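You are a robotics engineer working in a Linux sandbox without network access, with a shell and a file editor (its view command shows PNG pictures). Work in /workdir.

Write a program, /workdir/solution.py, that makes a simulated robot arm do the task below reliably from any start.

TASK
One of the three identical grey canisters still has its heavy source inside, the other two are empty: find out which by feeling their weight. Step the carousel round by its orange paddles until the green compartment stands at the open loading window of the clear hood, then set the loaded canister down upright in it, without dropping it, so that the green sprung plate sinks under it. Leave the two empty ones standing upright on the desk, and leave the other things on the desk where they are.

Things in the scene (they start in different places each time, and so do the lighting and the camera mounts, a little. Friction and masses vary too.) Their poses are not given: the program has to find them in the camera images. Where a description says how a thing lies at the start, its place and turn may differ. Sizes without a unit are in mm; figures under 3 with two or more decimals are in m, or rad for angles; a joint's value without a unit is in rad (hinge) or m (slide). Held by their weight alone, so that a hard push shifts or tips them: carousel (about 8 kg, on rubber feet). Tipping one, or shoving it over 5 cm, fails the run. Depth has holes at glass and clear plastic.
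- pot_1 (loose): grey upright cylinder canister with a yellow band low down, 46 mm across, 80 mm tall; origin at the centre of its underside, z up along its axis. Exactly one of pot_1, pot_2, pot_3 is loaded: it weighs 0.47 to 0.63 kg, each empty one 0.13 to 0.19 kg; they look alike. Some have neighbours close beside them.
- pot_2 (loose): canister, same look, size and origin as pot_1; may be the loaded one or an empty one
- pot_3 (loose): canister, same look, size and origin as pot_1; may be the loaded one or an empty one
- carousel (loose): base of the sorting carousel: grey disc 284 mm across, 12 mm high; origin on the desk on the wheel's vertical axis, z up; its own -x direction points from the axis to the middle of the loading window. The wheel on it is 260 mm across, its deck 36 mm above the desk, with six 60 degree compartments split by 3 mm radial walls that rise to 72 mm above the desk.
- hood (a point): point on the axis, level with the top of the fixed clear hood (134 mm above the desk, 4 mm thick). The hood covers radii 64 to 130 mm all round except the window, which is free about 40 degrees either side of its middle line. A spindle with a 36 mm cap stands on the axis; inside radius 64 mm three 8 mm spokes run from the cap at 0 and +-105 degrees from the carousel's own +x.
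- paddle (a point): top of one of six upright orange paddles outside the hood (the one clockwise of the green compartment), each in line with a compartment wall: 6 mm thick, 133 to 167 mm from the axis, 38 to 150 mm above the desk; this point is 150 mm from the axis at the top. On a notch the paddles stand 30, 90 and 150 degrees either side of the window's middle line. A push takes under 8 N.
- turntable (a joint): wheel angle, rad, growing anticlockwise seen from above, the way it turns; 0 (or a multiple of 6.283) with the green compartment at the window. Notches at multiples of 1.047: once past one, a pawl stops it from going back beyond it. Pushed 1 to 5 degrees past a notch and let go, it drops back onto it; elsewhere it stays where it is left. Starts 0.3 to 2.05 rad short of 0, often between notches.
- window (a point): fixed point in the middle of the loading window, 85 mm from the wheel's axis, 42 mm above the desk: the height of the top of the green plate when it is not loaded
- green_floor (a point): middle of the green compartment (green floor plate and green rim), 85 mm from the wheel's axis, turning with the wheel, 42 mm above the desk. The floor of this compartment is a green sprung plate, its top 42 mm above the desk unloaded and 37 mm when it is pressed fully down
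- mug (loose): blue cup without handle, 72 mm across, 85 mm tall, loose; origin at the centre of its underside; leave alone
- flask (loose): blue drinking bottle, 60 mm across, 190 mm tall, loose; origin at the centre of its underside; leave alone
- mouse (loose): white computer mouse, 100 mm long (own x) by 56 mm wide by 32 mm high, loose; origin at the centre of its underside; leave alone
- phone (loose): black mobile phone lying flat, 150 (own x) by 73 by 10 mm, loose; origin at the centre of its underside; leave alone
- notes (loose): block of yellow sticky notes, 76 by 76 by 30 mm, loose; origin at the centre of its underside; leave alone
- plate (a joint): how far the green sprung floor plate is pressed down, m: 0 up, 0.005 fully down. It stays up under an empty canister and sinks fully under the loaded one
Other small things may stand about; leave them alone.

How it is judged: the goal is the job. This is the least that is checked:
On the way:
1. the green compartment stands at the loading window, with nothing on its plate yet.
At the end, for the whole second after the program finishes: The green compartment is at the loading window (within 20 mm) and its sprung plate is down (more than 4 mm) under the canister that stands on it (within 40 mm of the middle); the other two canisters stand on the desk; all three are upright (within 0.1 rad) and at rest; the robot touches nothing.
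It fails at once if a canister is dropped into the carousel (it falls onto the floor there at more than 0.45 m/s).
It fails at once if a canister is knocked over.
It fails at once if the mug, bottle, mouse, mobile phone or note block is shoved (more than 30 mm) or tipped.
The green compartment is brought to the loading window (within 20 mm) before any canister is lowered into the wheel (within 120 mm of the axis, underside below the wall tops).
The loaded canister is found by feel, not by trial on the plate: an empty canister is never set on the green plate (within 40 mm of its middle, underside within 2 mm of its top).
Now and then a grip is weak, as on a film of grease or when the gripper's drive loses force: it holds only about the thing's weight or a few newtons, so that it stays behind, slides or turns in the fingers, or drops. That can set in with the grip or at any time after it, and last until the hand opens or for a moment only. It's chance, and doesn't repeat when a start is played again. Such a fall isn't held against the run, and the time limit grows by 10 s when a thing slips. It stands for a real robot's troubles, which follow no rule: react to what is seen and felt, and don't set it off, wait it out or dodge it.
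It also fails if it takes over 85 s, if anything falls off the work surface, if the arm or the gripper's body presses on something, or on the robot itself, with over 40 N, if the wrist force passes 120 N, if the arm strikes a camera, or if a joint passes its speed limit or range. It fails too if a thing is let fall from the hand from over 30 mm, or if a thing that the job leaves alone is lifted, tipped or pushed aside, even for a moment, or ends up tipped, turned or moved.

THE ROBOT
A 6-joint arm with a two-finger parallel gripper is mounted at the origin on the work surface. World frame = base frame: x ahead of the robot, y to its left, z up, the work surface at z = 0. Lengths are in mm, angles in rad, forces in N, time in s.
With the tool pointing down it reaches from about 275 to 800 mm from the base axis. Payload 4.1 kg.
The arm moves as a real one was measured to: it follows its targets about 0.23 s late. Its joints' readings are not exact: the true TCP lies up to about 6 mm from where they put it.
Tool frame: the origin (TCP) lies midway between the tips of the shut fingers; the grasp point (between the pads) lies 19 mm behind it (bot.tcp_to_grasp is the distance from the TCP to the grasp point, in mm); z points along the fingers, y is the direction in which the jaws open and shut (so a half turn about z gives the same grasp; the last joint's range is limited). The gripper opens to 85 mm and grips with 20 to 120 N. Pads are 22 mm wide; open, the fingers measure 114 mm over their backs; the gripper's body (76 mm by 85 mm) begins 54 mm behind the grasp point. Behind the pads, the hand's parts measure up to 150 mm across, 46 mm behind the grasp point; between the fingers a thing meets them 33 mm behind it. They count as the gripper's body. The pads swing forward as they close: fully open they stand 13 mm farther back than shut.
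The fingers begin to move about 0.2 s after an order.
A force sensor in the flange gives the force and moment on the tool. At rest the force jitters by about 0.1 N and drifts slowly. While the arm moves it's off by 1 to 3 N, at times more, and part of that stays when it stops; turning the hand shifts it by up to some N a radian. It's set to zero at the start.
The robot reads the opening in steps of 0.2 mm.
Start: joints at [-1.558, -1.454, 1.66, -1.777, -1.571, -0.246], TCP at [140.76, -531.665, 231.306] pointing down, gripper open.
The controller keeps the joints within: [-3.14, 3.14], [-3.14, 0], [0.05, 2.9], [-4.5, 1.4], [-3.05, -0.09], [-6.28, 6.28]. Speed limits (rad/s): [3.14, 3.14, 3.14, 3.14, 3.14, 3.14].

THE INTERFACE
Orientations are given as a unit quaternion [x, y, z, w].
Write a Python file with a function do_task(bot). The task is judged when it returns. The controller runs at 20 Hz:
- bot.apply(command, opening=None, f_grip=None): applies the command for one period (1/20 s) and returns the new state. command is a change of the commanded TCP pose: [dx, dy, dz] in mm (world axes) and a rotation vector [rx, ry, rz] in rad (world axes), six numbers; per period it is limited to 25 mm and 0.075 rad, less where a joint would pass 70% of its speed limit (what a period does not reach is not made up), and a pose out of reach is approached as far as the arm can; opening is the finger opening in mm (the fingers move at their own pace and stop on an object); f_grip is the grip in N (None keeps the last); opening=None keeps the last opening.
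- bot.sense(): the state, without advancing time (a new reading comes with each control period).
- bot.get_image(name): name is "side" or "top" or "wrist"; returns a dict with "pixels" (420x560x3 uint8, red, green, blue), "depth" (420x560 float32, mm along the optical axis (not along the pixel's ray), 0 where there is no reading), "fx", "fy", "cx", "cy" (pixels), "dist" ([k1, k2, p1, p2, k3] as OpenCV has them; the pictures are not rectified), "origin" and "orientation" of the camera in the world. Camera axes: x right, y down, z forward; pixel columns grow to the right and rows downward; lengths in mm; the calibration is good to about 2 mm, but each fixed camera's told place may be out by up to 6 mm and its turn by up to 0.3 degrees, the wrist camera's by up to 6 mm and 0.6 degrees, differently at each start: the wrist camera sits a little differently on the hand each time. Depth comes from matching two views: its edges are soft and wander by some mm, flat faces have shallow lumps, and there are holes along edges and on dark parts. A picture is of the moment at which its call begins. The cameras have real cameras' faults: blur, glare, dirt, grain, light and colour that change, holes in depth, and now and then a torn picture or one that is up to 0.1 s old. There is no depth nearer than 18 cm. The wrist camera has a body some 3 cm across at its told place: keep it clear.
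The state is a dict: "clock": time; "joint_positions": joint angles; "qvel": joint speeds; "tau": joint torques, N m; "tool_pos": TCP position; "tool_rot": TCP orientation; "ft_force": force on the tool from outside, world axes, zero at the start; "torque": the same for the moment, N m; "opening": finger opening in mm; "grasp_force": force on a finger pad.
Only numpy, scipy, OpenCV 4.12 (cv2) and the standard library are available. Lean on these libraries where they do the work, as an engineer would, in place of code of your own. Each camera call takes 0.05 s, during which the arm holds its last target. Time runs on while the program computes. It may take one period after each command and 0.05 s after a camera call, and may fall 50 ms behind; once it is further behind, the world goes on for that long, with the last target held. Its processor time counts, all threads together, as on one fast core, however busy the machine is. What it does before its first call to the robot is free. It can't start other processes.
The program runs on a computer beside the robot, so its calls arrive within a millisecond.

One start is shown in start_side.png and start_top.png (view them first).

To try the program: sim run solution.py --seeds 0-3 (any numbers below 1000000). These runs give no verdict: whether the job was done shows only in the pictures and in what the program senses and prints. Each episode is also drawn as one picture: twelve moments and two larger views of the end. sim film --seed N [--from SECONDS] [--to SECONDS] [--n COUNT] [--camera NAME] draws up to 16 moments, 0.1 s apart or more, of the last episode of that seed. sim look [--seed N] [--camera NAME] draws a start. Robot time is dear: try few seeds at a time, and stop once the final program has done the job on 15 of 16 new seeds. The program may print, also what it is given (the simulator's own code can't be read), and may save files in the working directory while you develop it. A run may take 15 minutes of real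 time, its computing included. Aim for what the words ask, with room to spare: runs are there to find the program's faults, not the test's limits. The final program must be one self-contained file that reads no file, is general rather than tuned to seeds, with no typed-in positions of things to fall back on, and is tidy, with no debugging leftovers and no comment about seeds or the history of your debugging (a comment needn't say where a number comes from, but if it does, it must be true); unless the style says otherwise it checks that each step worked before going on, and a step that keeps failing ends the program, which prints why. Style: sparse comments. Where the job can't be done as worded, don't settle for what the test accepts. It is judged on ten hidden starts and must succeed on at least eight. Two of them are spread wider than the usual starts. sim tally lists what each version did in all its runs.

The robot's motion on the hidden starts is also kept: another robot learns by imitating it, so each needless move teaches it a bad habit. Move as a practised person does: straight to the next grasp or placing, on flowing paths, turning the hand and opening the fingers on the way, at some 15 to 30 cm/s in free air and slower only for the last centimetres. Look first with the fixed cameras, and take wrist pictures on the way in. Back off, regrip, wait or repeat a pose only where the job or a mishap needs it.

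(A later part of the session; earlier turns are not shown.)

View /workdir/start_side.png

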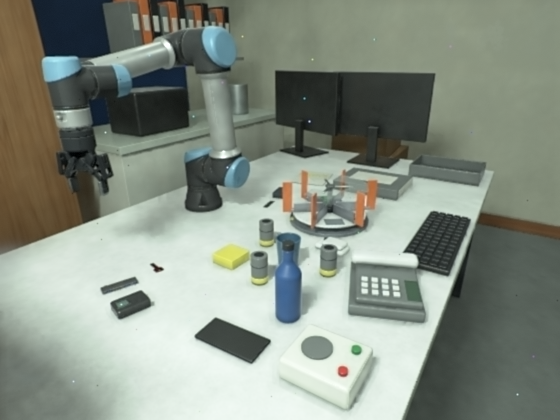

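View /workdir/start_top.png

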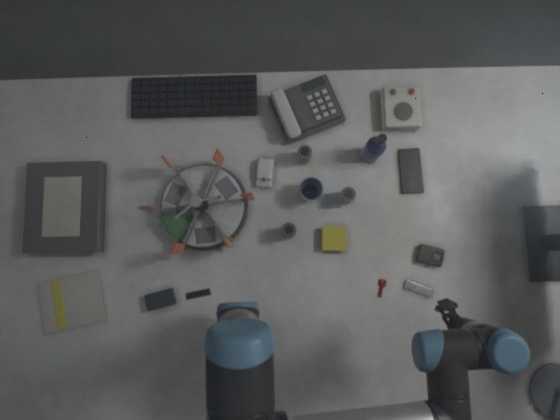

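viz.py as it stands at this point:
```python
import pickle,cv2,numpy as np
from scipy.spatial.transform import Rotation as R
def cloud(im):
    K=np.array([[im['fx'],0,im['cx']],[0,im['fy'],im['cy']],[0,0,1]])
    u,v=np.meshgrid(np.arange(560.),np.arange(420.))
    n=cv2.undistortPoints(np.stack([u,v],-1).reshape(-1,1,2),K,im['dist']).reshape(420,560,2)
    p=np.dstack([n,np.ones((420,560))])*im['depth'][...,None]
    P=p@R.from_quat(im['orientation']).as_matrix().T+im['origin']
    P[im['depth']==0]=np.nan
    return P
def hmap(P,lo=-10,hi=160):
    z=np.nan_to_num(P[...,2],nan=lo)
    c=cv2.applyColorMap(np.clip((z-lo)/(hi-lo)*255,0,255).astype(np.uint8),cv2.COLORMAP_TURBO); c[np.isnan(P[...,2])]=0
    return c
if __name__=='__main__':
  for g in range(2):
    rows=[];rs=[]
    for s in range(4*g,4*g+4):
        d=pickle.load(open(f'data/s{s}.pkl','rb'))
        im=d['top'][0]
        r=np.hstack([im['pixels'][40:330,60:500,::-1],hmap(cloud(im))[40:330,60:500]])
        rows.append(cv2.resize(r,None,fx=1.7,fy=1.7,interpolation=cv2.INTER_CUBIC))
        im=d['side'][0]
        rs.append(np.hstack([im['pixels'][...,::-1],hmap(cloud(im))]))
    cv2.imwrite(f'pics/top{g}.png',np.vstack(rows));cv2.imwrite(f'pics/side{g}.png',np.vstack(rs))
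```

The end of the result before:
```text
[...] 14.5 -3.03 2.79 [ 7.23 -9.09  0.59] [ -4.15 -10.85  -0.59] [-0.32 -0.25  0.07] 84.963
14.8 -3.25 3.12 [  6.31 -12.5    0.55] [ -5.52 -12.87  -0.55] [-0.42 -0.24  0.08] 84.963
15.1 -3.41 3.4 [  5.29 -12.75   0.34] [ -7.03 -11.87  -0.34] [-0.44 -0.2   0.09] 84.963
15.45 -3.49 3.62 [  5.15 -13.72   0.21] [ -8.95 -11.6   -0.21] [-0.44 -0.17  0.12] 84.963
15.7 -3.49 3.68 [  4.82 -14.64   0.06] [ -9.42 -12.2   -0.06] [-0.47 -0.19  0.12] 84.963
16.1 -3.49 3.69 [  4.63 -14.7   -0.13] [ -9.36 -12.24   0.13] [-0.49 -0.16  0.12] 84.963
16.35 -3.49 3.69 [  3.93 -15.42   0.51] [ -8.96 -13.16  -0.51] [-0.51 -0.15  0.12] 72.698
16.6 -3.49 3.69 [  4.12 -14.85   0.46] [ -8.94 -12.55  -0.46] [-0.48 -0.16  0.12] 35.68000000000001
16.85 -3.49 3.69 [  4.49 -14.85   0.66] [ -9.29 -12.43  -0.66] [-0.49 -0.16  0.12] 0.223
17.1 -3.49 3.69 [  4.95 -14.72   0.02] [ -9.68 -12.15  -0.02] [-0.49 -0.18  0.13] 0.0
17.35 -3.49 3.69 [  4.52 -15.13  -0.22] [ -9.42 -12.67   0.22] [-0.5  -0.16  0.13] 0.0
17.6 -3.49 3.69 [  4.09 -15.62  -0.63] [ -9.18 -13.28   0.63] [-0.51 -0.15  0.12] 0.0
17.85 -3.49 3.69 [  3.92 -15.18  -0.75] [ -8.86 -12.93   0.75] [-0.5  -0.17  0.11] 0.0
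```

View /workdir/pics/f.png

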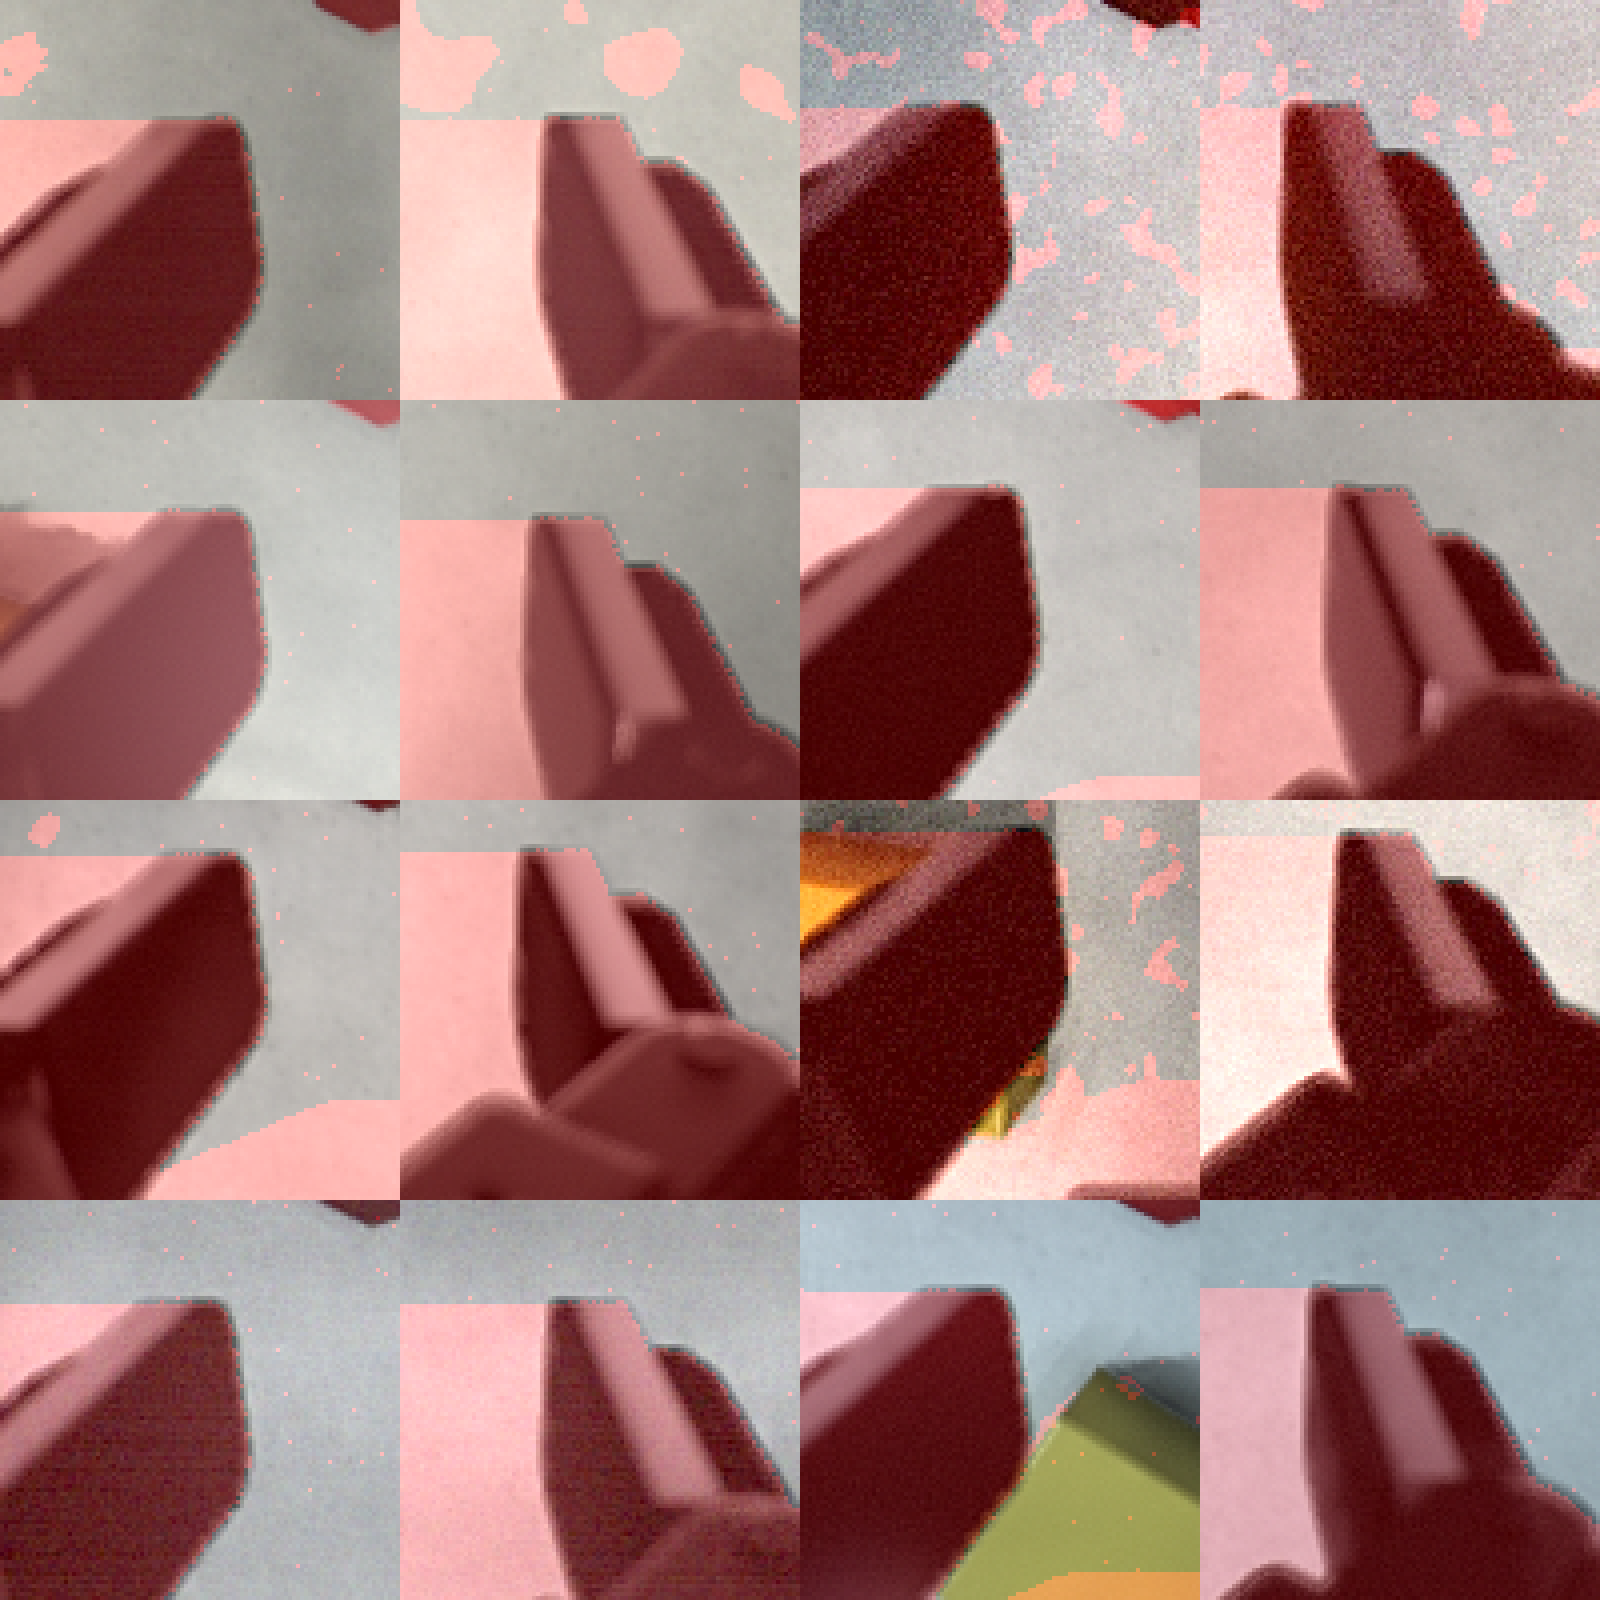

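```bash
cd /workdir; cat > v4.py <<'E'
from viz import *
np.set_printoptions(precision=1,suppress=True,linewidth=200)
log,ims=pickle.load(open('data/ex1.pkl','rb'))
def ortho(im,c,z,src,s=2,H=190):
    K=np.array([[im['fx'],0,im['cx']],[0,im['fy'],im['cy']],[0,0,1]])
    g=np.arange(-H,H,1/s); X,Y=np.meshgrid(c[0]+g,c[1]-g)
    p=R.from_quat(im['orientation']).inv().apply(np.c_[X.ravel(),Y.ravel(),np.full(X.size,z)]-im['origin'])
    uv=cv2.projectPoints(p,np.zeros(3),np.zeros(3),K,im['dist'])[0].reshape(*X.shape,2).astype(np.float32)
    return cv2.remap(src,uv,None,cv2.INTER_LINEAR)
im=ims['e'][0];P=cloud(im);P[...,2]-=5.2
k=(abs(P[...,2]-74)<6)&(np.hypot(P[...,0]-570,P[...,1]-210)<20);print(P[k].mean(0))
a=[ortho(im,(568,206),47,im['pixels'][...,::-1].copy()),ortho(im,(568,206),17,im['pixels'][...,::-1].copy())]
pts=P[np.isfinite(P[...,2])];pts=pts[np.argsort(pts[:,2])]
o=np.zeros((760,760),np.float32);u=((pts[:,0]-568+190)*2).astype(int);v=((206-pts[:,1]+190)*2).astype(int);m=(u>=0)&(u<760)&(v>=0)&(v<760);o[v[m],u[m]]=pts[m,2]
o=cv2.dilate(o,np.ones((3,3)))
b=[cv2.applyColorMap(np.clip((o-25)/55*255,0,255).astype(np.uint8),cv2.COLORMAP_TURBO),ortho(im,(568,206),139,np.maximum(im['pixels'][...,::-1],0)//2+hmap(P)//2)]
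cv2.imwrite('pics/o.png',np.vstack([np.hstack(a),np.hstack(b)]))
print('hi',np.percentile(P[...,2][(P[...,2]>110)&(np.hypot(P[...,0]-568,P[...,1]-206)<60)],[10,50,90,99]))
px=im['pixels'].astype(int);g=(px[...,1]-px[...,0]>25)&np.isfinite(P[...,2]);print(np.percentile(P[g][:,2],[10,50,90,95,99]))
C=[(579,212),(574,215),(597,203),(568,159),(604,167),(559,227)]
t=[]
for s,c in enumerate(C):
    d=pickle.load(open(f'data/s{s}.pkl','rb'));im=d['top'][0]
    t.append(np.vstack([ortho(im,c,134,hmap(cloud(im)),1.3),ortho(im,c,134,np.clip(im['pixels'][...,::-1]*1.6,0,255).astype(np.uint8),1.3)]))
cv2.imwrite('pics/o2.png',np.vstack([np.hstack(t[:3]),np.hstack(t[3:])]))
E
python3 v4.py
```

View /workdir/pics/o.png

View /workdir/pics/o2.png

```text
[566.8 213.2  73.7]
hi [134.7 136.4 137.5 138.3]
[41.9 43.1 44.5 46.6 48.9]
```

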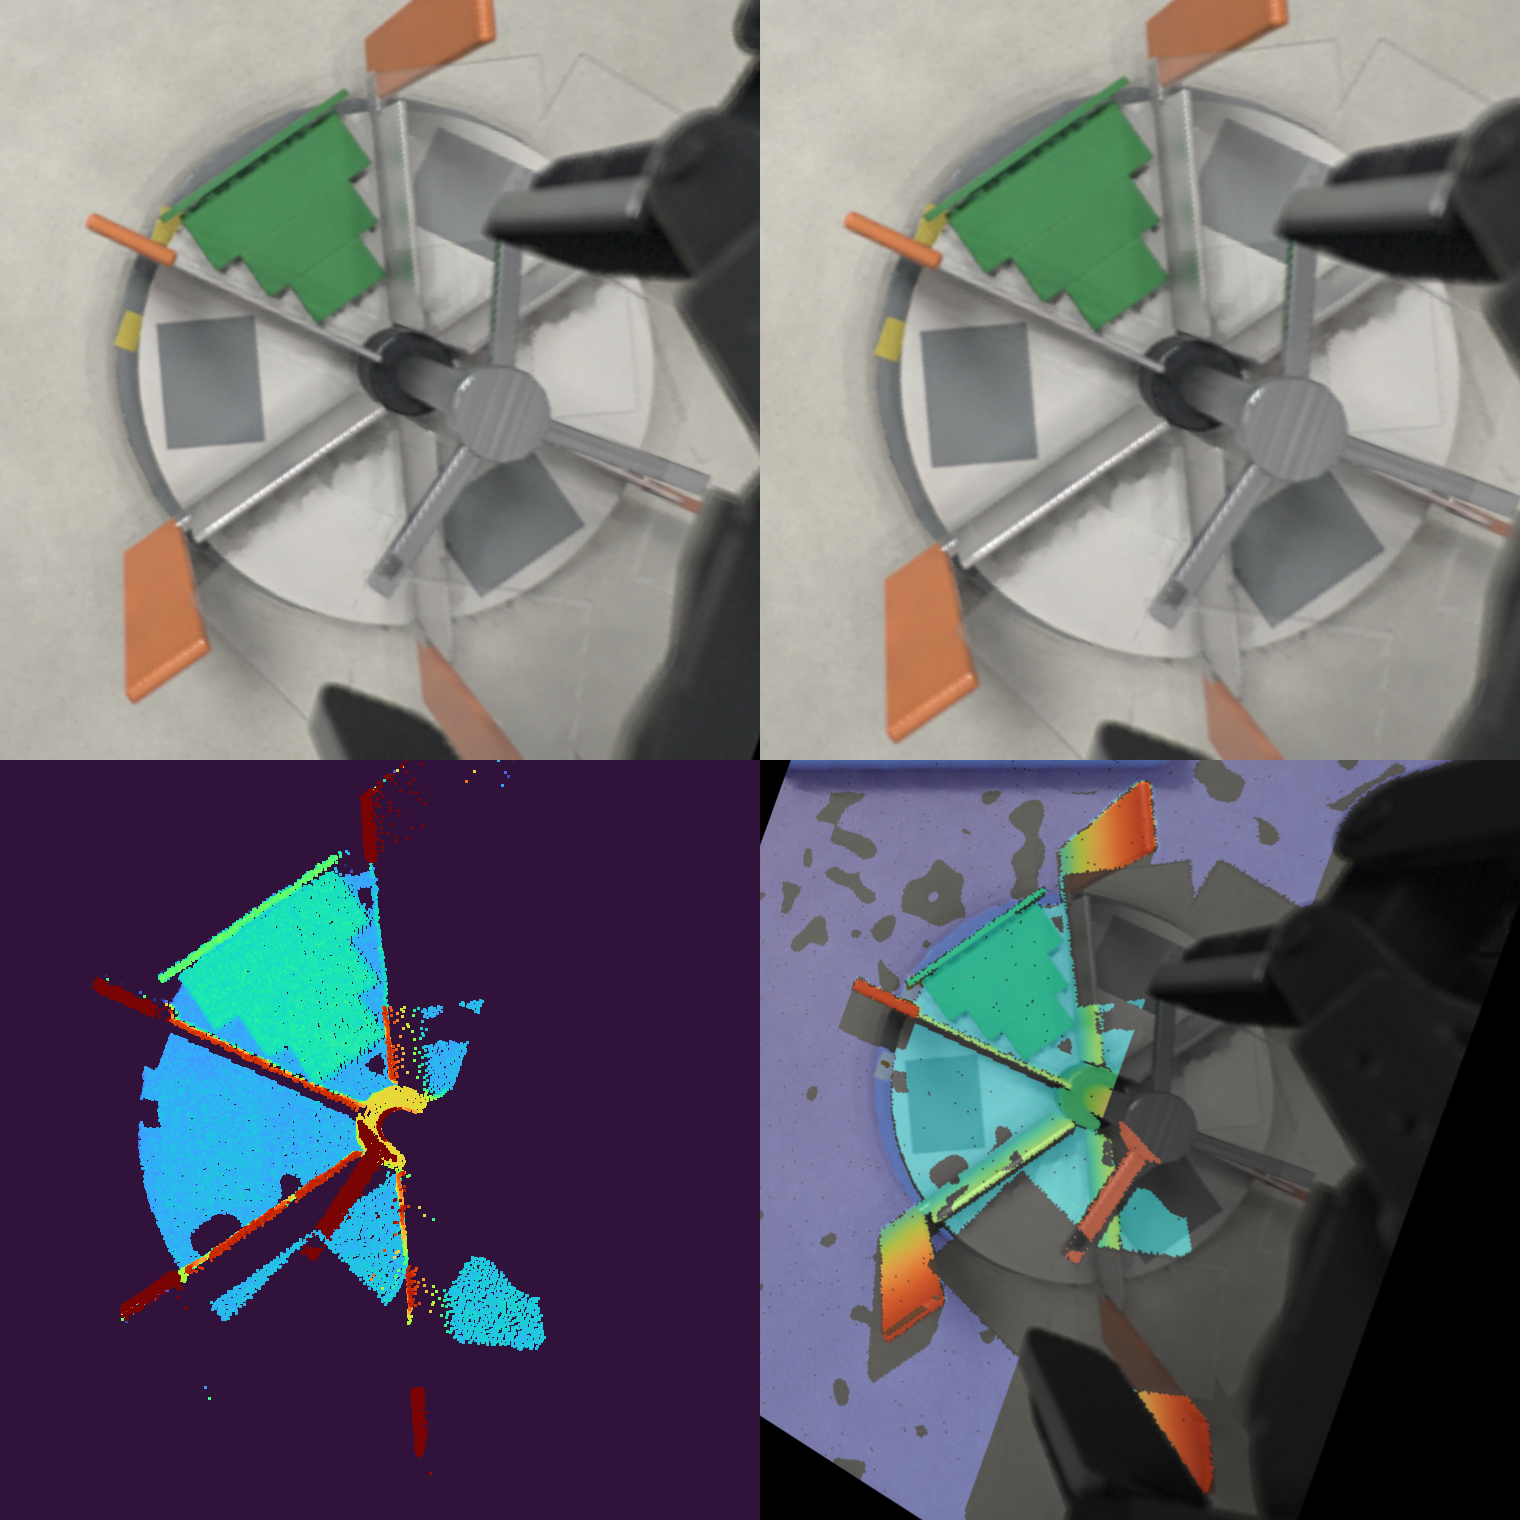

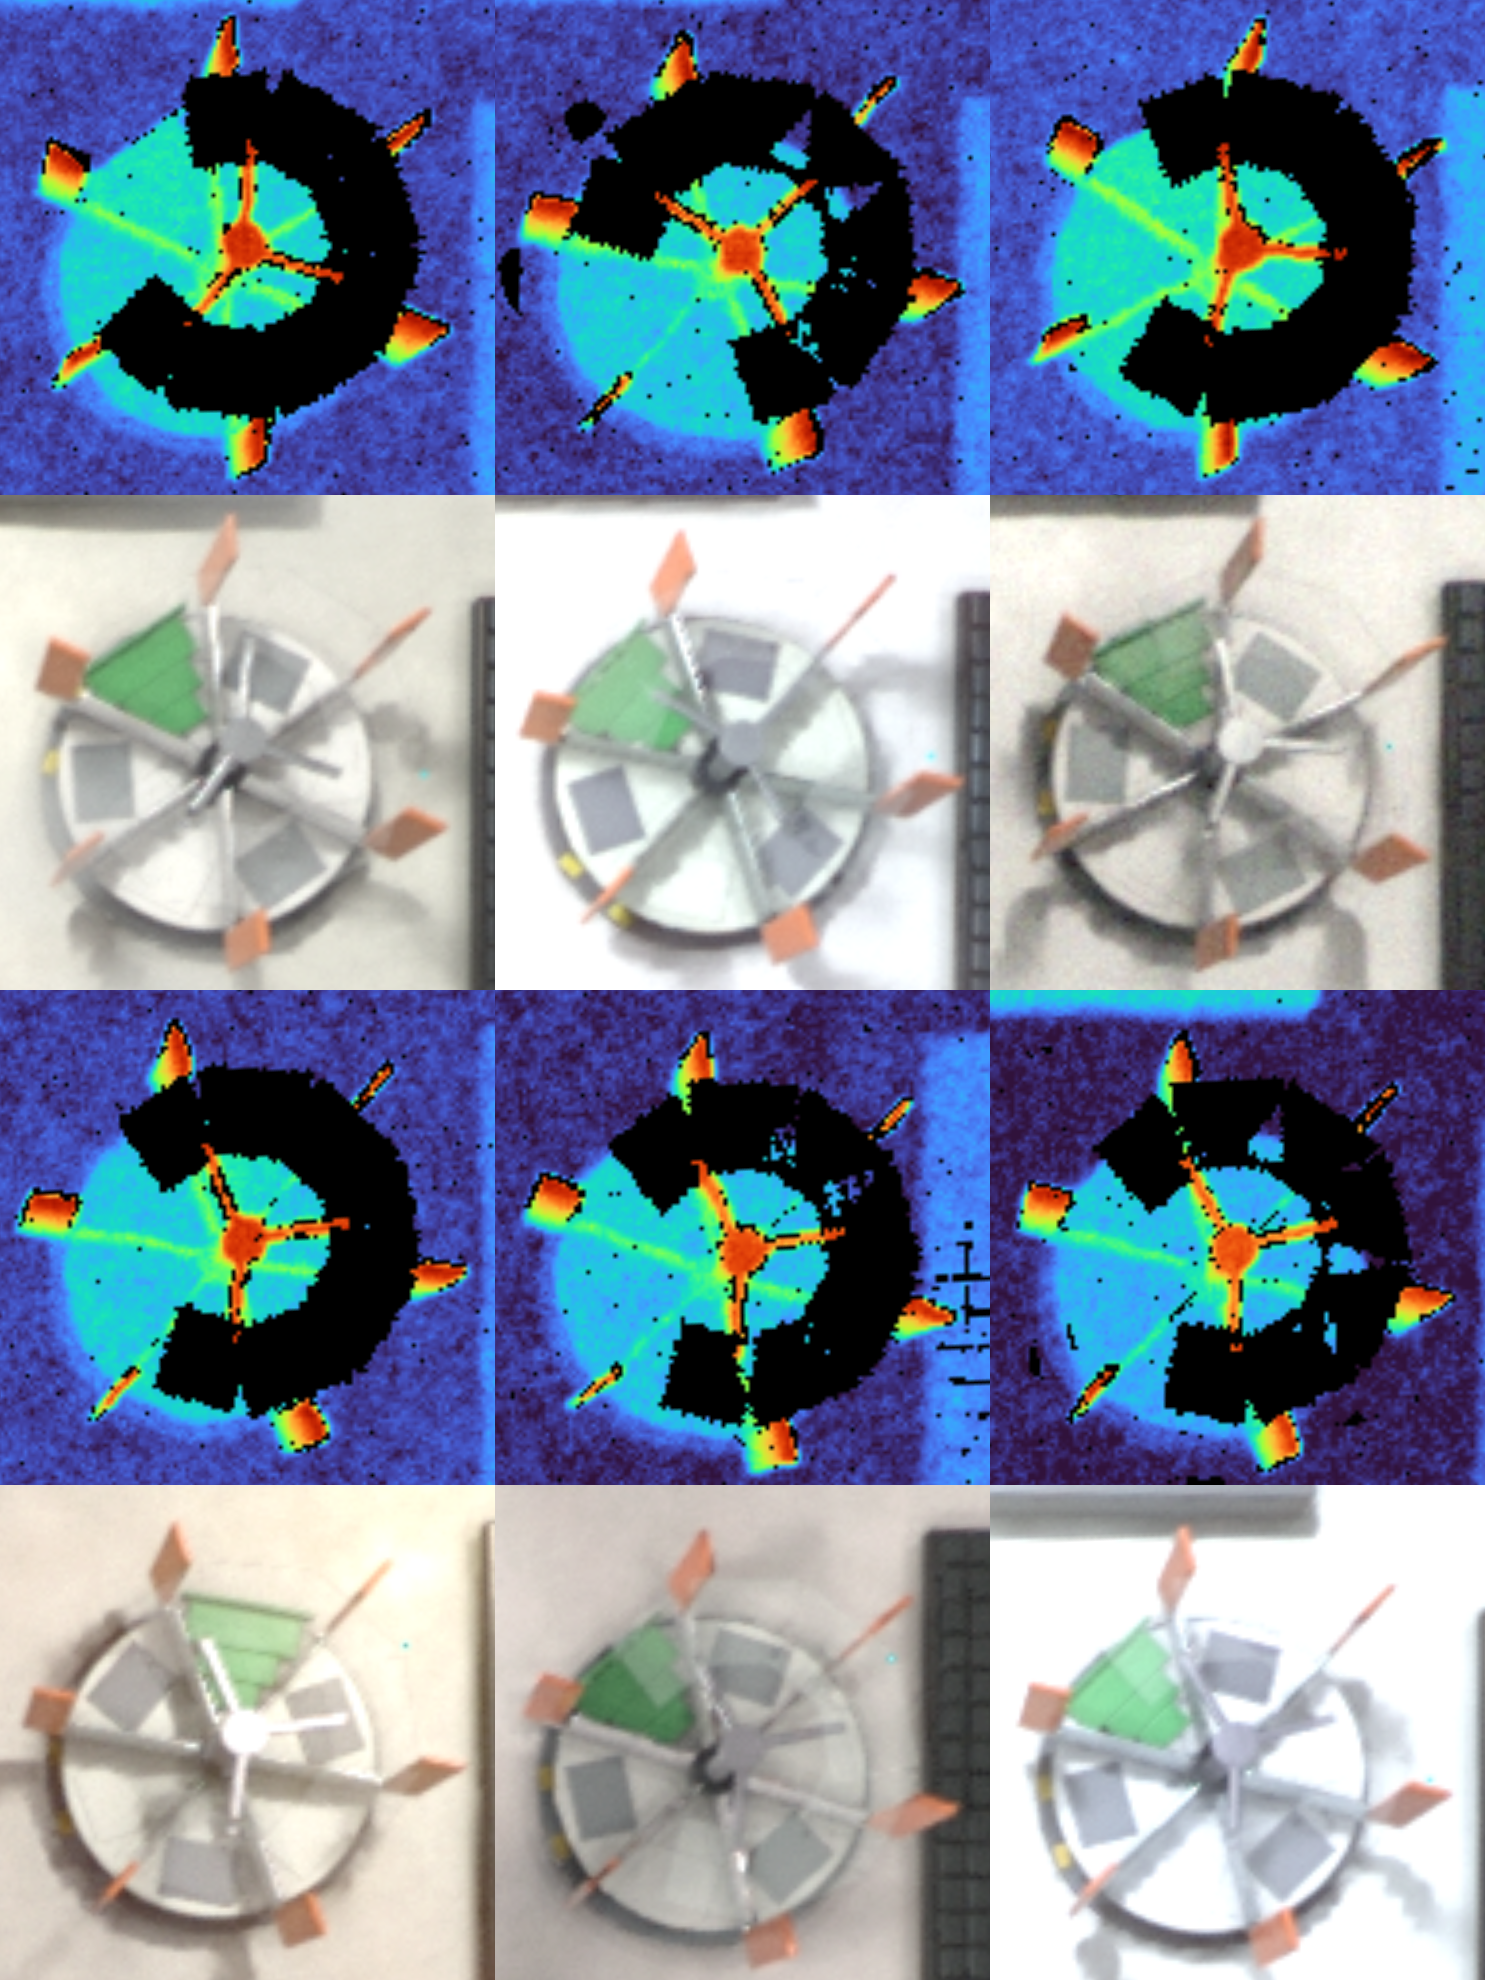

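```bash
cd /workdir; cat > solution.py <<'E'
"""Turn the carousel's green compartment to the window, find the loaded canister by weight and load it.

Lengths are in mm. A pose is [x, y, z, yaw] of the TCP with the fingers pointing down; the wrist
camera stands off towards yaw and the jaws open across it.
"""
from collections import deque

import cv2
import numpy as np
from scipy.optimize import least_squares
from scipy.spatial.transform import Rotation

DT = 0.05
FAST, NEAR, SLOW = 270.0, 150.0, 50.0
TURN_RATE = 1.2
YAW_LIMIT = 5.0
REACH = (290.0, 790.0)

POT_RADIUS, POT_HEIGHT = 23.0, 80.0
GRASP_Z = 47.0
OPEN, RELEASE, GRIP_FORCE = 70.0, 60.0, 60.0
WEIGH_LIFT = 12.0
EMPTY_BELOW, LOADED_ABOVE = 2.8, 3.9

SECTOR = np.pi / 3
PLATE_RADIUS, PLATE_UP, PLATE_DOWN = 85.0, 42.0, 37.0
PADDLE_TOP, HOOD_TOP, WALL_TOP = 150.0, 134.0, 72.0
PUSH_RADIUS, PUSH_Z = 154.0, 126.0
PUSH_CONTACT = 17.5 / PUSH_RADIUS
PUSH_GAP = 15.0 / PUSH_RADIUS
PAST_NOTCH = np.radians(3.0)
AT_WINDOW = np.radians(4.0)


class Failure(Exception):
    pass


def wrap(angle, period=2 * np.pi):
    return (angle + period / 2) % period - period / 2


def unit(angle):
    return np.stack([np.cos(angle), np.sin(angle)], axis=-1)


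def polar(xy):
    return np.hypot(xy[..., 0], xy[..., 1]), np.arctan2(xy[..., 1], xy[..., 0])


def disc(radius, inner=-1.0):
    span = np.arange(-int(radius), int(radius) + 1)
    r = np.hypot(*np.meshgrid(span, span))
    return ((r <= radius) & (r > inner)).astype(np.uint8)


def share(mask, kernel):
    return cv2.filter2D(mask.astype(np.float32), -1, kernel.astype(np.float32) / kernel.sum())


def thin(points, count):
    return points[::max(1, len(points) // count)]


# ---------------------------------------------------------------- pictures

class Picture:
    _rays = {}

    def __init__(self, image, correction=0.0, stride=1):
        self.pixels, self.depth, self.stride = image["pixels"], image["depth"], stride
        self.matrix = np.array([[image["fx"], 0, image["cx"]], [0, image["fy"], image["cy"]], [0, 0, 1]])
        self.dist = np.asarray(image["dist"], float)
        self.rot = Rotation.from_quat(image["orientation"]).as_matrix()
        self.origin = image["origin"] + self.rot @ (np.zeros(3) + correction)

    def project(self, points):
        local = (np.reshape(points, (-1, 3)) - self.origin) @ self.rot
        return cv2.projectPoints(local, np.zeros(3), np.zeros(3), self.matrix, self.dist)[0][:, 0]

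    def rays(self):
        key = (self.matrix.tobytes(), self.stride)
        if key not in self._rays:
            rows, cols = self.depth.shape
            grid = np.dstack(np.meshgrid(np.arange(0.0, cols, self.stride), np.arange(0.0, rows, self.stride)))
            flat = cv2.undistortPoints(grid.reshape(-1, 1, 2), self.matrix, self.dist).reshape(grid.shape)
            self._rays[key] = np.dstack([flat, np.ones(grid.shape[:2])]).astype(np.float32)
        return cv2.transform(self._rays[key], self.rot)

    def cloud(self, foot):
        """Points with z as height above the desk (NaN without depth), and the desk's z under foot."""
        depth = self.depth[::self.stride, ::self.stride]
        points = self.rays() * np.where(depth > 0, depth, np.nan)[..., None] + self.origin.astype(np.float32)
        low = thin(points[(np.abs(points[..., 2]) < 22) & (polar(points)[0] < 1000)], 3000)
        if len(low) < 200:
            return np.full_like(points, np.nan), None
        basis = np.c_[low[:, :2] - foot, np.ones(len(low))]
        plane = np.array([0, 0, np.percentile(low[:, 2], 35)])
        for _ in range(4):
            error = np.abs(low[:, 2] - basis @ plane)
            flat = error < 3 * np.median(error) + 0.5
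            plane = np.linalg.lstsq(basis[flat], low[flat, 2], rcond=None)[0]
        points[..., 2] -= (points[..., :2] - foot) @ plane[:2] + plane[2]
        return points, plane[2]


def steady_image(bot, name):
    images = [bot.get_image(name) for _ in range(3)]

    def median(key):
        a, b, c = (image[key] for image in images)
        return np.maximum(np.minimum(a, b), np.minimum(np.maximum(a, b), c))

    return dict(images[-1], pixels=median("pixels"), depth=median("depth"))


def wrist_mount_error(image, state):
    """Shift of the wrist camera in its own axes, from the outline that the open fingers cut in the depth."""
    tool = Rotation.from_quat(state["tool_rot"])
    half = state["opening"] / 2
    edges = [[(11, -half, -13), (-11, -half, -13)], [(11, half + 8, -13), (11, half + 8, -25)]]
    edges = tool.apply(np.reshape(edges, (4, 3))) + state["tool_pos"]
    valid = cv2.medianBlur((image["depth"] > 0).astype(np.uint8), 3)

    seen = []
    for tip, below in Picture(image).project(edges).reshape(2, 2, 2):
        u, v = np.round(tip).astype(int)
        row = v + 24 - np.percentile(valid[v + 24:v - 30:-1, u - 55:u - 25].argmax(axis=0), 30) + 0.5
        rows = np.arange(int(row) + 3, int(row) + 11)
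        cols = u - 25 + valid[rows, u - 25:u + 40].argmax(axis=1) - 0.5
        slope = (below[0] - tip[0]) / (below[1] - tip[1])
        seen.append([np.percentile(cols - slope * (rows - row), 30), row])

    fit = least_squares(lambda shift: (Picture(image, shift).project(edges[::2]) - seen).ravel(), np.zeros(3))
    if np.abs(fit.fun).max() > 3 or np.abs(fit.x).max() > 11:
        return np.zeros(3)
    return fit.x


def fit_blades(points, camera, centre, angle, gates):
    """Axis and angle of the wheel from the points on its paddles and walls; None if too few are seen."""
    fit = np.array([*centre, angle])
    for gate in gates:
        r, a = polar(points[:, :2] - fit[:2])
        h, off = points[:, 2], wrap(a - fit[2], SECTOR)
        close = np.abs(r * np.sin(off)) < gate
        paddle = close & (r > 133 - gate / 2) & (r < 167 + gate / 2) & (h > 95) & (h < 160)
        wall = close & (r > 35) & (r < 115) & (h > 55) & (h < 78)
        chosen = np.r_[thin(np.flatnonzero(paddle), 250), thin(np.flatnonzero(wall), 150)]
        blade = (a - off - fit[2])[chosen]
        counts = np.bincount(np.round(blade / SECTOR).astype(int) % 6, minlength=6)
        if np.sum(counts[:3] + counts[3:] >= 8) < 2 or np.sum(counts >= 8) < 3:
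            return None
        xy = points[chosen, :2]
        face = np.where(paddle, 3.0 * (h < PADDLE_TOP - 4), 1.5 * (h < WALL_TOP - 3))[chosen]
        face = face * np.sign(unit(blade + fit[2] + np.pi / 2) @ (camera[:2] - fit[:2]))

        def residual(p):
            return np.sum((xy - p[:2]) * unit(blade + p[2] + np.pi / 2), axis=1) - face

        fit = least_squares(residual, fit, loss="soft_l1", f_scale=1.5, x_scale=[1, 1, 0.01], max_nfev=8).x
    return fit


def fit_pot(points, xy):
    """Centre and height of an upright canister's lid near xy; None if it is not plainly seen."""
    lid = (np.abs(points[..., 2] - POT_HEIGHT) < 5) & (polar(points[..., :2] - xy)[0] < 48)
    lid = cv2.morphologyEx(lid.astype(np.uint8), cv2.MORPH_OPEN, np.ones((2, 2), np.uint8)) & lid
    count, labels, stats, _ = cv2.connectedComponentsWithStats(lid)
    if count < 2:
        return None
    top = points[labels == 1 + stats[1:, cv2.CC_STAT_AREA].argmax()]
    hull = cv2.convexHull(np.ascontiguousarray(top[:, :2]))
    centre, radius = cv2.minEnclosingCircle(hull)
    if abs(radius - POT_RADIUS) > 2.5 or cv2.contourArea(hull) < 0.65 * np.pi * POT_RADIUS ** 2:
        return None
    return np.array([*centre, np.median(top[:, 2])])


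# ---------------------------------------------------------------- scene

class Carousel:
    """Axis, direction of the window and direction of the green compartment."""

    def __init__(self, picture, points):
        h = points[..., 2]
        colour = cv2.blur(picture.pixels.astype(np.float32), (2, 2)) + 2
        colour /= np.median(thin(colour[np.abs(h) < 5], 3000), axis=0)
        red, green, blue = np.moveaxis(colour, -1, 0)
        scale = picture.matrix[0, 0] / (picture.origin[2] - HOOD_TOP)

        orange = (red > 1.25 * blue) & (red > 1.15 * green) & (h > 95) & (h < 160)
        spots = cv2.dilate(orange.astype(np.uint8), disc(2))
        votes = share(spots, disc(170 * scale, 130 * scale)) * share(np.abs(h - HOOD_TOP) < 15, disc(14 * scale))
        row, col = np.unravel_index(votes.argmax(), votes.shape)
        ray = picture.rays()[row, col]
        centre = (picture.origin + ray * (HOOD_TOP - picture.origin[2]) / ray[2])[:2]
        r, a = polar(points[orange][:, :2] - centre)
        angle = np.angle(np.exp(6j * a[np.abs(r - 150) < 30]).sum()) / 6
        near = points[polar(points[..., :2] - centre)[0] < 200]
        fit = fit_blades(near, picture.origin, centre, angle, (20, 10))
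        if fit is None:
            raise Failure("the carousel is not in sight")
        self.centre, self.desk = fit[:2], 0.0

        middles = fit[2] + SECTOR * (np.arange(6) + 0.5)
        greenness = np.log(green) - np.log(red * blue) / 2
        scores = [np.median(self._sample(picture, greenness, np.arange(60, 115, 5),
                                         middle + np.linspace(-0.25, 0.25, 9), PLATE_UP)) for middle in middles]
        if max(scores) - np.median(scores) < 0.05:
            raise Failure("the green compartment is not in sight")
        self.green = middles[np.argmax(scores)]
        self.window = self._find_window(picture, near)

    def _sample(self, picture, layer, radii, angles, z):
        xy = self.centre + radii[:, None, None] * unit(angles)
        uv = picture.project(np.dstack([xy, np.full(xy.shape[:2], z)])).reshape(xy.shape)
        return cv2.remap(layer.astype(np.float32), uv.astype(np.float32), None, cv2.INTER_LINEAR)

    def _find_window(self, picture, near):
        spokes = np.radians([-75.0, 75.0, 180.0])
        angles = np.radians(np.arange(360.0))
        top = near[(near[:, 2] > HOOD_TOP - 14) & (polar(near[:, :2] - self.centre)[0] < 72), :2]
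        r, a = polar(top - self.centre)
        on_spoke = np.abs(wrap(a[r > 28, None, None] - angles[:, None] - spokes)).min(axis=2) < 0.1
        clear = self._sample(picture, picture.depth == 0, np.arange(74.0, 122, 3), angles, HOOD_TOP)
        gap = np.abs(wrap(angles[:, None] - angles)) < np.radians(42)
        window = angles[np.argmax(on_spoke.mean(axis=0) - gap @ clear.mean(axis=0) / gap[0].sum())]

        arms = top[r > 24]
        nearest = spokes[np.abs(wrap(a[r > 24, None] - window - spokes)).argmin(axis=1)]
        fit = least_squares(lambda p: np.sum((arms - p[:2]) * unit(nearest + p[2] + np.pi / 2), axis=1),
                            [*self.centre, window], loss="soft_l1", f_scale=4.0, x_scale=[1, 1, 0.02]).x
        self.dbg = (window, fit, clear)
        return fit[2]

    def to_go(self):
        return wrap(self.window - self.green - 2.3) + 2.3

    def pose(self, angle, z):
        """Over the ring of paddles, with the camera towards the axis."""
        return np.array([*(self.centre + PUSH_RADIUS * unit(angle)), self.desk + z, angle + np.pi])

    def heights(self, xy):
        r, a = polar(xy - self.centre)
        hood = (r < 134) & ((np.abs(wrap(a - self.window)) > np.radians(40)) | (r < 22))
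        paddle = (r > 130) & (r < 170) & (np.abs(r * wrap(a - self.green - SECTOR / 2, SECTOR)) < 8)
        return np.select([paddle, hood, r < 130, r < 145], [PADDLE_TOP, HOOD_TOP + 6, WALL_TOP, 15.0])


class Pot:
    def __init__(self, xy):
        self.xy, self.weights = xy, []


def find_pots(picture, points, carousel):
    h = points[..., 2]
    scale = picture.matrix[0, 0] / (picture.origin[2] - POT_HEIGHT)
    reach = polar(points)[0]
    lid = ((np.abs(h - POT_HEIGHT) < 11) & (reach > 230) & (reach < 850)
           & (polar(points[..., :2] - carousel.centre)[0] > 150))
    score = share(lid, disc(19 * scale)) - 1.5 * share(h > 62, disc(40 * scale, 29 * scale))
    pots = []
    while len(pots) < 3:
        row, col = np.unravel_index(score.argmax(), score.shape)
        if score[row, col] < 0.5:
            break
        region = cv2.circle(np.zeros(h.shape, np.uint8), (int(col), int(row)), int(30 * scale), 1, -1) > 0
        pots.append(Pot(points[region & lid][:, :2].mean(axis=0).astype(float)))
        cv2.circle(score, (int(col), int(row)), int(40 * scale), 0, -1)
    return pots


class Scene:
    """What the top camera shows: the carousel, the canisters and a height map of all else."""
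    CELL, SIZE = 4.0, 460

    def __init__(self, image):
        picture = Picture(image)
        points, desk = picture.cloud(picture.origin[:2])
        if desk is None:
            raise Failure("the desk is not in sight")
        picture.origin = picture.origin - [0, 0, desk]
        self.carousel = Carousel(picture, points)
        self.pots = find_pots(picture, points, self.carousel)
        if len(self.pots) < 3:
            raise Failure(f"only {len(self.pots)} canisters are in sight")
        self.desk = 0.0
        self.corner = np.full(2, -self.CELL * self.SIZE / 2)

        smooth = cv2.medianBlur(np.nan_to_num(points[..., 2]), 3)
        things = points[(smooth > 8) & (points[..., 2] > 8) & (points[..., 2] < 215) & (polar(points)[0] > 200)]
        for xy, radius in [(self.carousel.centre, 178)] + [(pot.xy, 30) for pot in self.pots]:
            things = things[polar(things[:, :2] - xy)[0] > radius]
        self.clutter = np.zeros((self.SIZE, self.SIZE), np.float32)
        np.maximum.at(self.clutter, self._cells(things[:, :2]), things[:, 2])
        # The bottle's neck hides part of its body, so it is filled in as a full cylinder.
        count, labels = cv2.connectedComponents((self.clutter > 178).astype(np.uint8))
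        for label in range(1, count):
            cells = np.argwhere(labels == label)
            if 8 < len(cells) < 150:
                self._stamp(self.clutter, self.corner + self.CELL * cells.mean(axis=0), 30, 192)

    def _cells(self, xy):
        cells = np.clip(np.round((xy - self.corner) / self.CELL).astype(int), 0, self.SIZE - 1)
        return cells[..., 0], cells[..., 1]

    def _stamp(self, grid, xy, radius, height):
        row, col = self._cells(xy)
        cv2.circle(grid, (int(col), int(row)), round(radius / self.CELL), height, -1)

    def shift(self, offset):
        """Bring the map into line with what the wrist camera has seen."""
        self.corner = self.corner + offset
        for pot in self.pots:
            pot.xy = pot.xy + offset

    def obstacles(self, without=None):
        grid = self.clutter.copy()
        for pot in self.pots:
            if pot is not without:
                self._stamp(grid, pot.xy, POT_RADIUS, POT_HEIGHT)
        span = np.arange(-172, 173, self.CELL / 1.5)
        xy = self.carousel.centre + np.dstack(np.meshgrid(span, span))
        np.maximum.at(grid, self._cells(xy), self.carousel.heights(xy).astype(np.float32))
        return grid

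    def floor(self, grid, margin, hand):
        """A function giving the lowest TCP heights at which the hand keeps the margin from all sides."""
        grown = cv2.dilate(grid, disc(margin / self.CELL))

        def lowest(poses):
            ahead = unit(poses[..., 3, None])
            across = unit(poses[..., 3, None] - np.pi / 2)
            xy = poses[..., None, :2] + hand[:, :1] * ahead + hand[:, 1:2] * across
            return self.desk + np.max(grown[self._cells(xy)] - hand[:, 2], axis=-1)

        return lowest


def hand_points(opening, holding=False):
    """Points on the undersides of the hand's parts: ahead, across and height over the TCP."""
    def block(x, y, z, at=(0, 0)):
        grid = np.meshgrid(at[0] + np.linspace(-x, x, 2 + int(x / 8)), at[1] + np.linspace(-y, y, 2 + int(y / 8)), z)
        return np.stack(grid, axis=-1).reshape(-1, 3)

    parts = [block(11, opening / 2 + 15, 0), block(18, opening / 2 + 33, 45), block(18, 70, 85),
             block(38, 43, 73), block(18, 18, 120, at=(68, 22))]
    if holding:
        parts.append(block(20, 20, -GRASP_Z))
    return np.vstack(parts)
E
cat > t1.py <<'E'
import pickle,time,numpy as np,cv2,glob
cv2.setNumThreads(1)
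import solution as S
np.set_printoptions(precision=1,suppress=True,linewidth=200)
class B:
    def __init__(s,d): s.d=d;s.i=0
    def get_image(s,n): s.i+=1; return s.d[n][s.i%3]
for s in range(8):
    d=pickle.load(open(f'data/s{s}.pkl','rb'));t=time.process_time()
    sc=S.Scene(S.steady_image(B(d),'top'));t1=time.process_time()
    c=sc.carousel; w,fit,clear=c.dbg
    e=S.wrist_mount_error(S.steady_image(B(d),'wrist'),d['s'])
    desk=S.Picture(d['wrist'][0],e,2).cloud(d['s']['tool_pos'][:2])[1]
    A=np.arange(360);ws=np.degrees(c.window)+np.arange(-6,6,.1)
    def sym(w):
        k=np.arange(30,60,.5);return sum(np.mean((np.interp(w+k,A,r,period=360)-np.interp(w-k,A,r,period=360))**2) for r in clear)
    print(s,c.centre,fit[:2]-c.centre,np.degrees([w,c.window]),round(ws[np.argmin([sym(w) for w in ws])],1),round(c.to_go(),2),[p.xy for p in sc.pots],e,round(desk,1),round(t1-t,2),round(time.process_time()-t1,2))
    g=sc.obstacles(); cv2.imwrite(f'pics/m{s}.png',cv2.applyColorMap(np.clip(g*1.3,0,255).astype(np.uint8),cv2.COLORMAP_TURBO)[460:220:-1,390:20:-1])
cv2.imwrite('pics/m.png',np.vstack([np.hstack([cv2.imread(f'pics/m{s+k}.png') for k in range(4)]) for s in (0,4)]))
E
python3 t1.py
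```

View /workdir/pics/m.png

```text
0 [576.1 214.7] [ 1.3 -0.6] [162.  161.1] 161.2 0.64 [array([ 594.8, -264.4]), array([ 592.9, -137.7]), array([ 550.1, -370. ])] [-2.4 -6.4  0.3] 4.1 0.11 0.07
1 [575.1 215.6] [1.5 0.3] [224.  224.4] 224.5 1.51 [array([ 565. , -279.6]), array([486.9,   2.8]), array([ 666.1, -239.7])] [ 3.8 -5.6 -2.1] 5.4 0.08 0.07
2 [598.1 204.1] [ 1.7 -0.3] [175.  175.5] 176.7 1.04 [array([ 670. , -130.8]), array([ 586.1, -305.1]), array([ 402. , -203.7])] [-1.2 -6.7 -3.7] 5.2 0.08 0.07
3 [568.1 157.9] [-1.1  0.7] [188.  188.7] 188.1 1.9 [array([ 571.3, -341.6]), array([ 470.4, -174.3]), array([ 588.6, -181.8])] [-0.6 -2.9  1.2] 5.0 0.08 0.07
4 [607.3 156.9] [-1.1  1.3] [191.  191.3] 191.8 1.03 [array([427. , -73.6]), array([ 540.8, -425. ]), array([531.9, -87.3])] [-0.4 -0.3 -5.5] 3.6 0.08 0.07
5 [559.  221.8] [ 1.2 -0.9] [194.  194.5] 195.4 1.04 [array([ 576.3, -126.9]), array([ 608.1, -257.5]), array([ 376.6, -276.6])] [-2.1  2.2 -2.8] 6.3 0.08 0.07
6 [618.7 105.6] [1.5 0.3] [184.  184.8] 185.2 0.32 [array([502.3, -78.6]), array([ 635.6, -206.7]), array([ 541.2, -259.5])] [-2.4 -4.2  3.2] 3.7 0.08 0.07
7 [556.4 198.8] [-1.7 -0.7] [162.  161.2] 162.3 1.52 [array([ 605.9, -262.8]), array([ 379.1, -275.9]), array([431.9, -51.4])] [ 1.4 -3.4 -0.5] 3.7 0.09 0.07
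```

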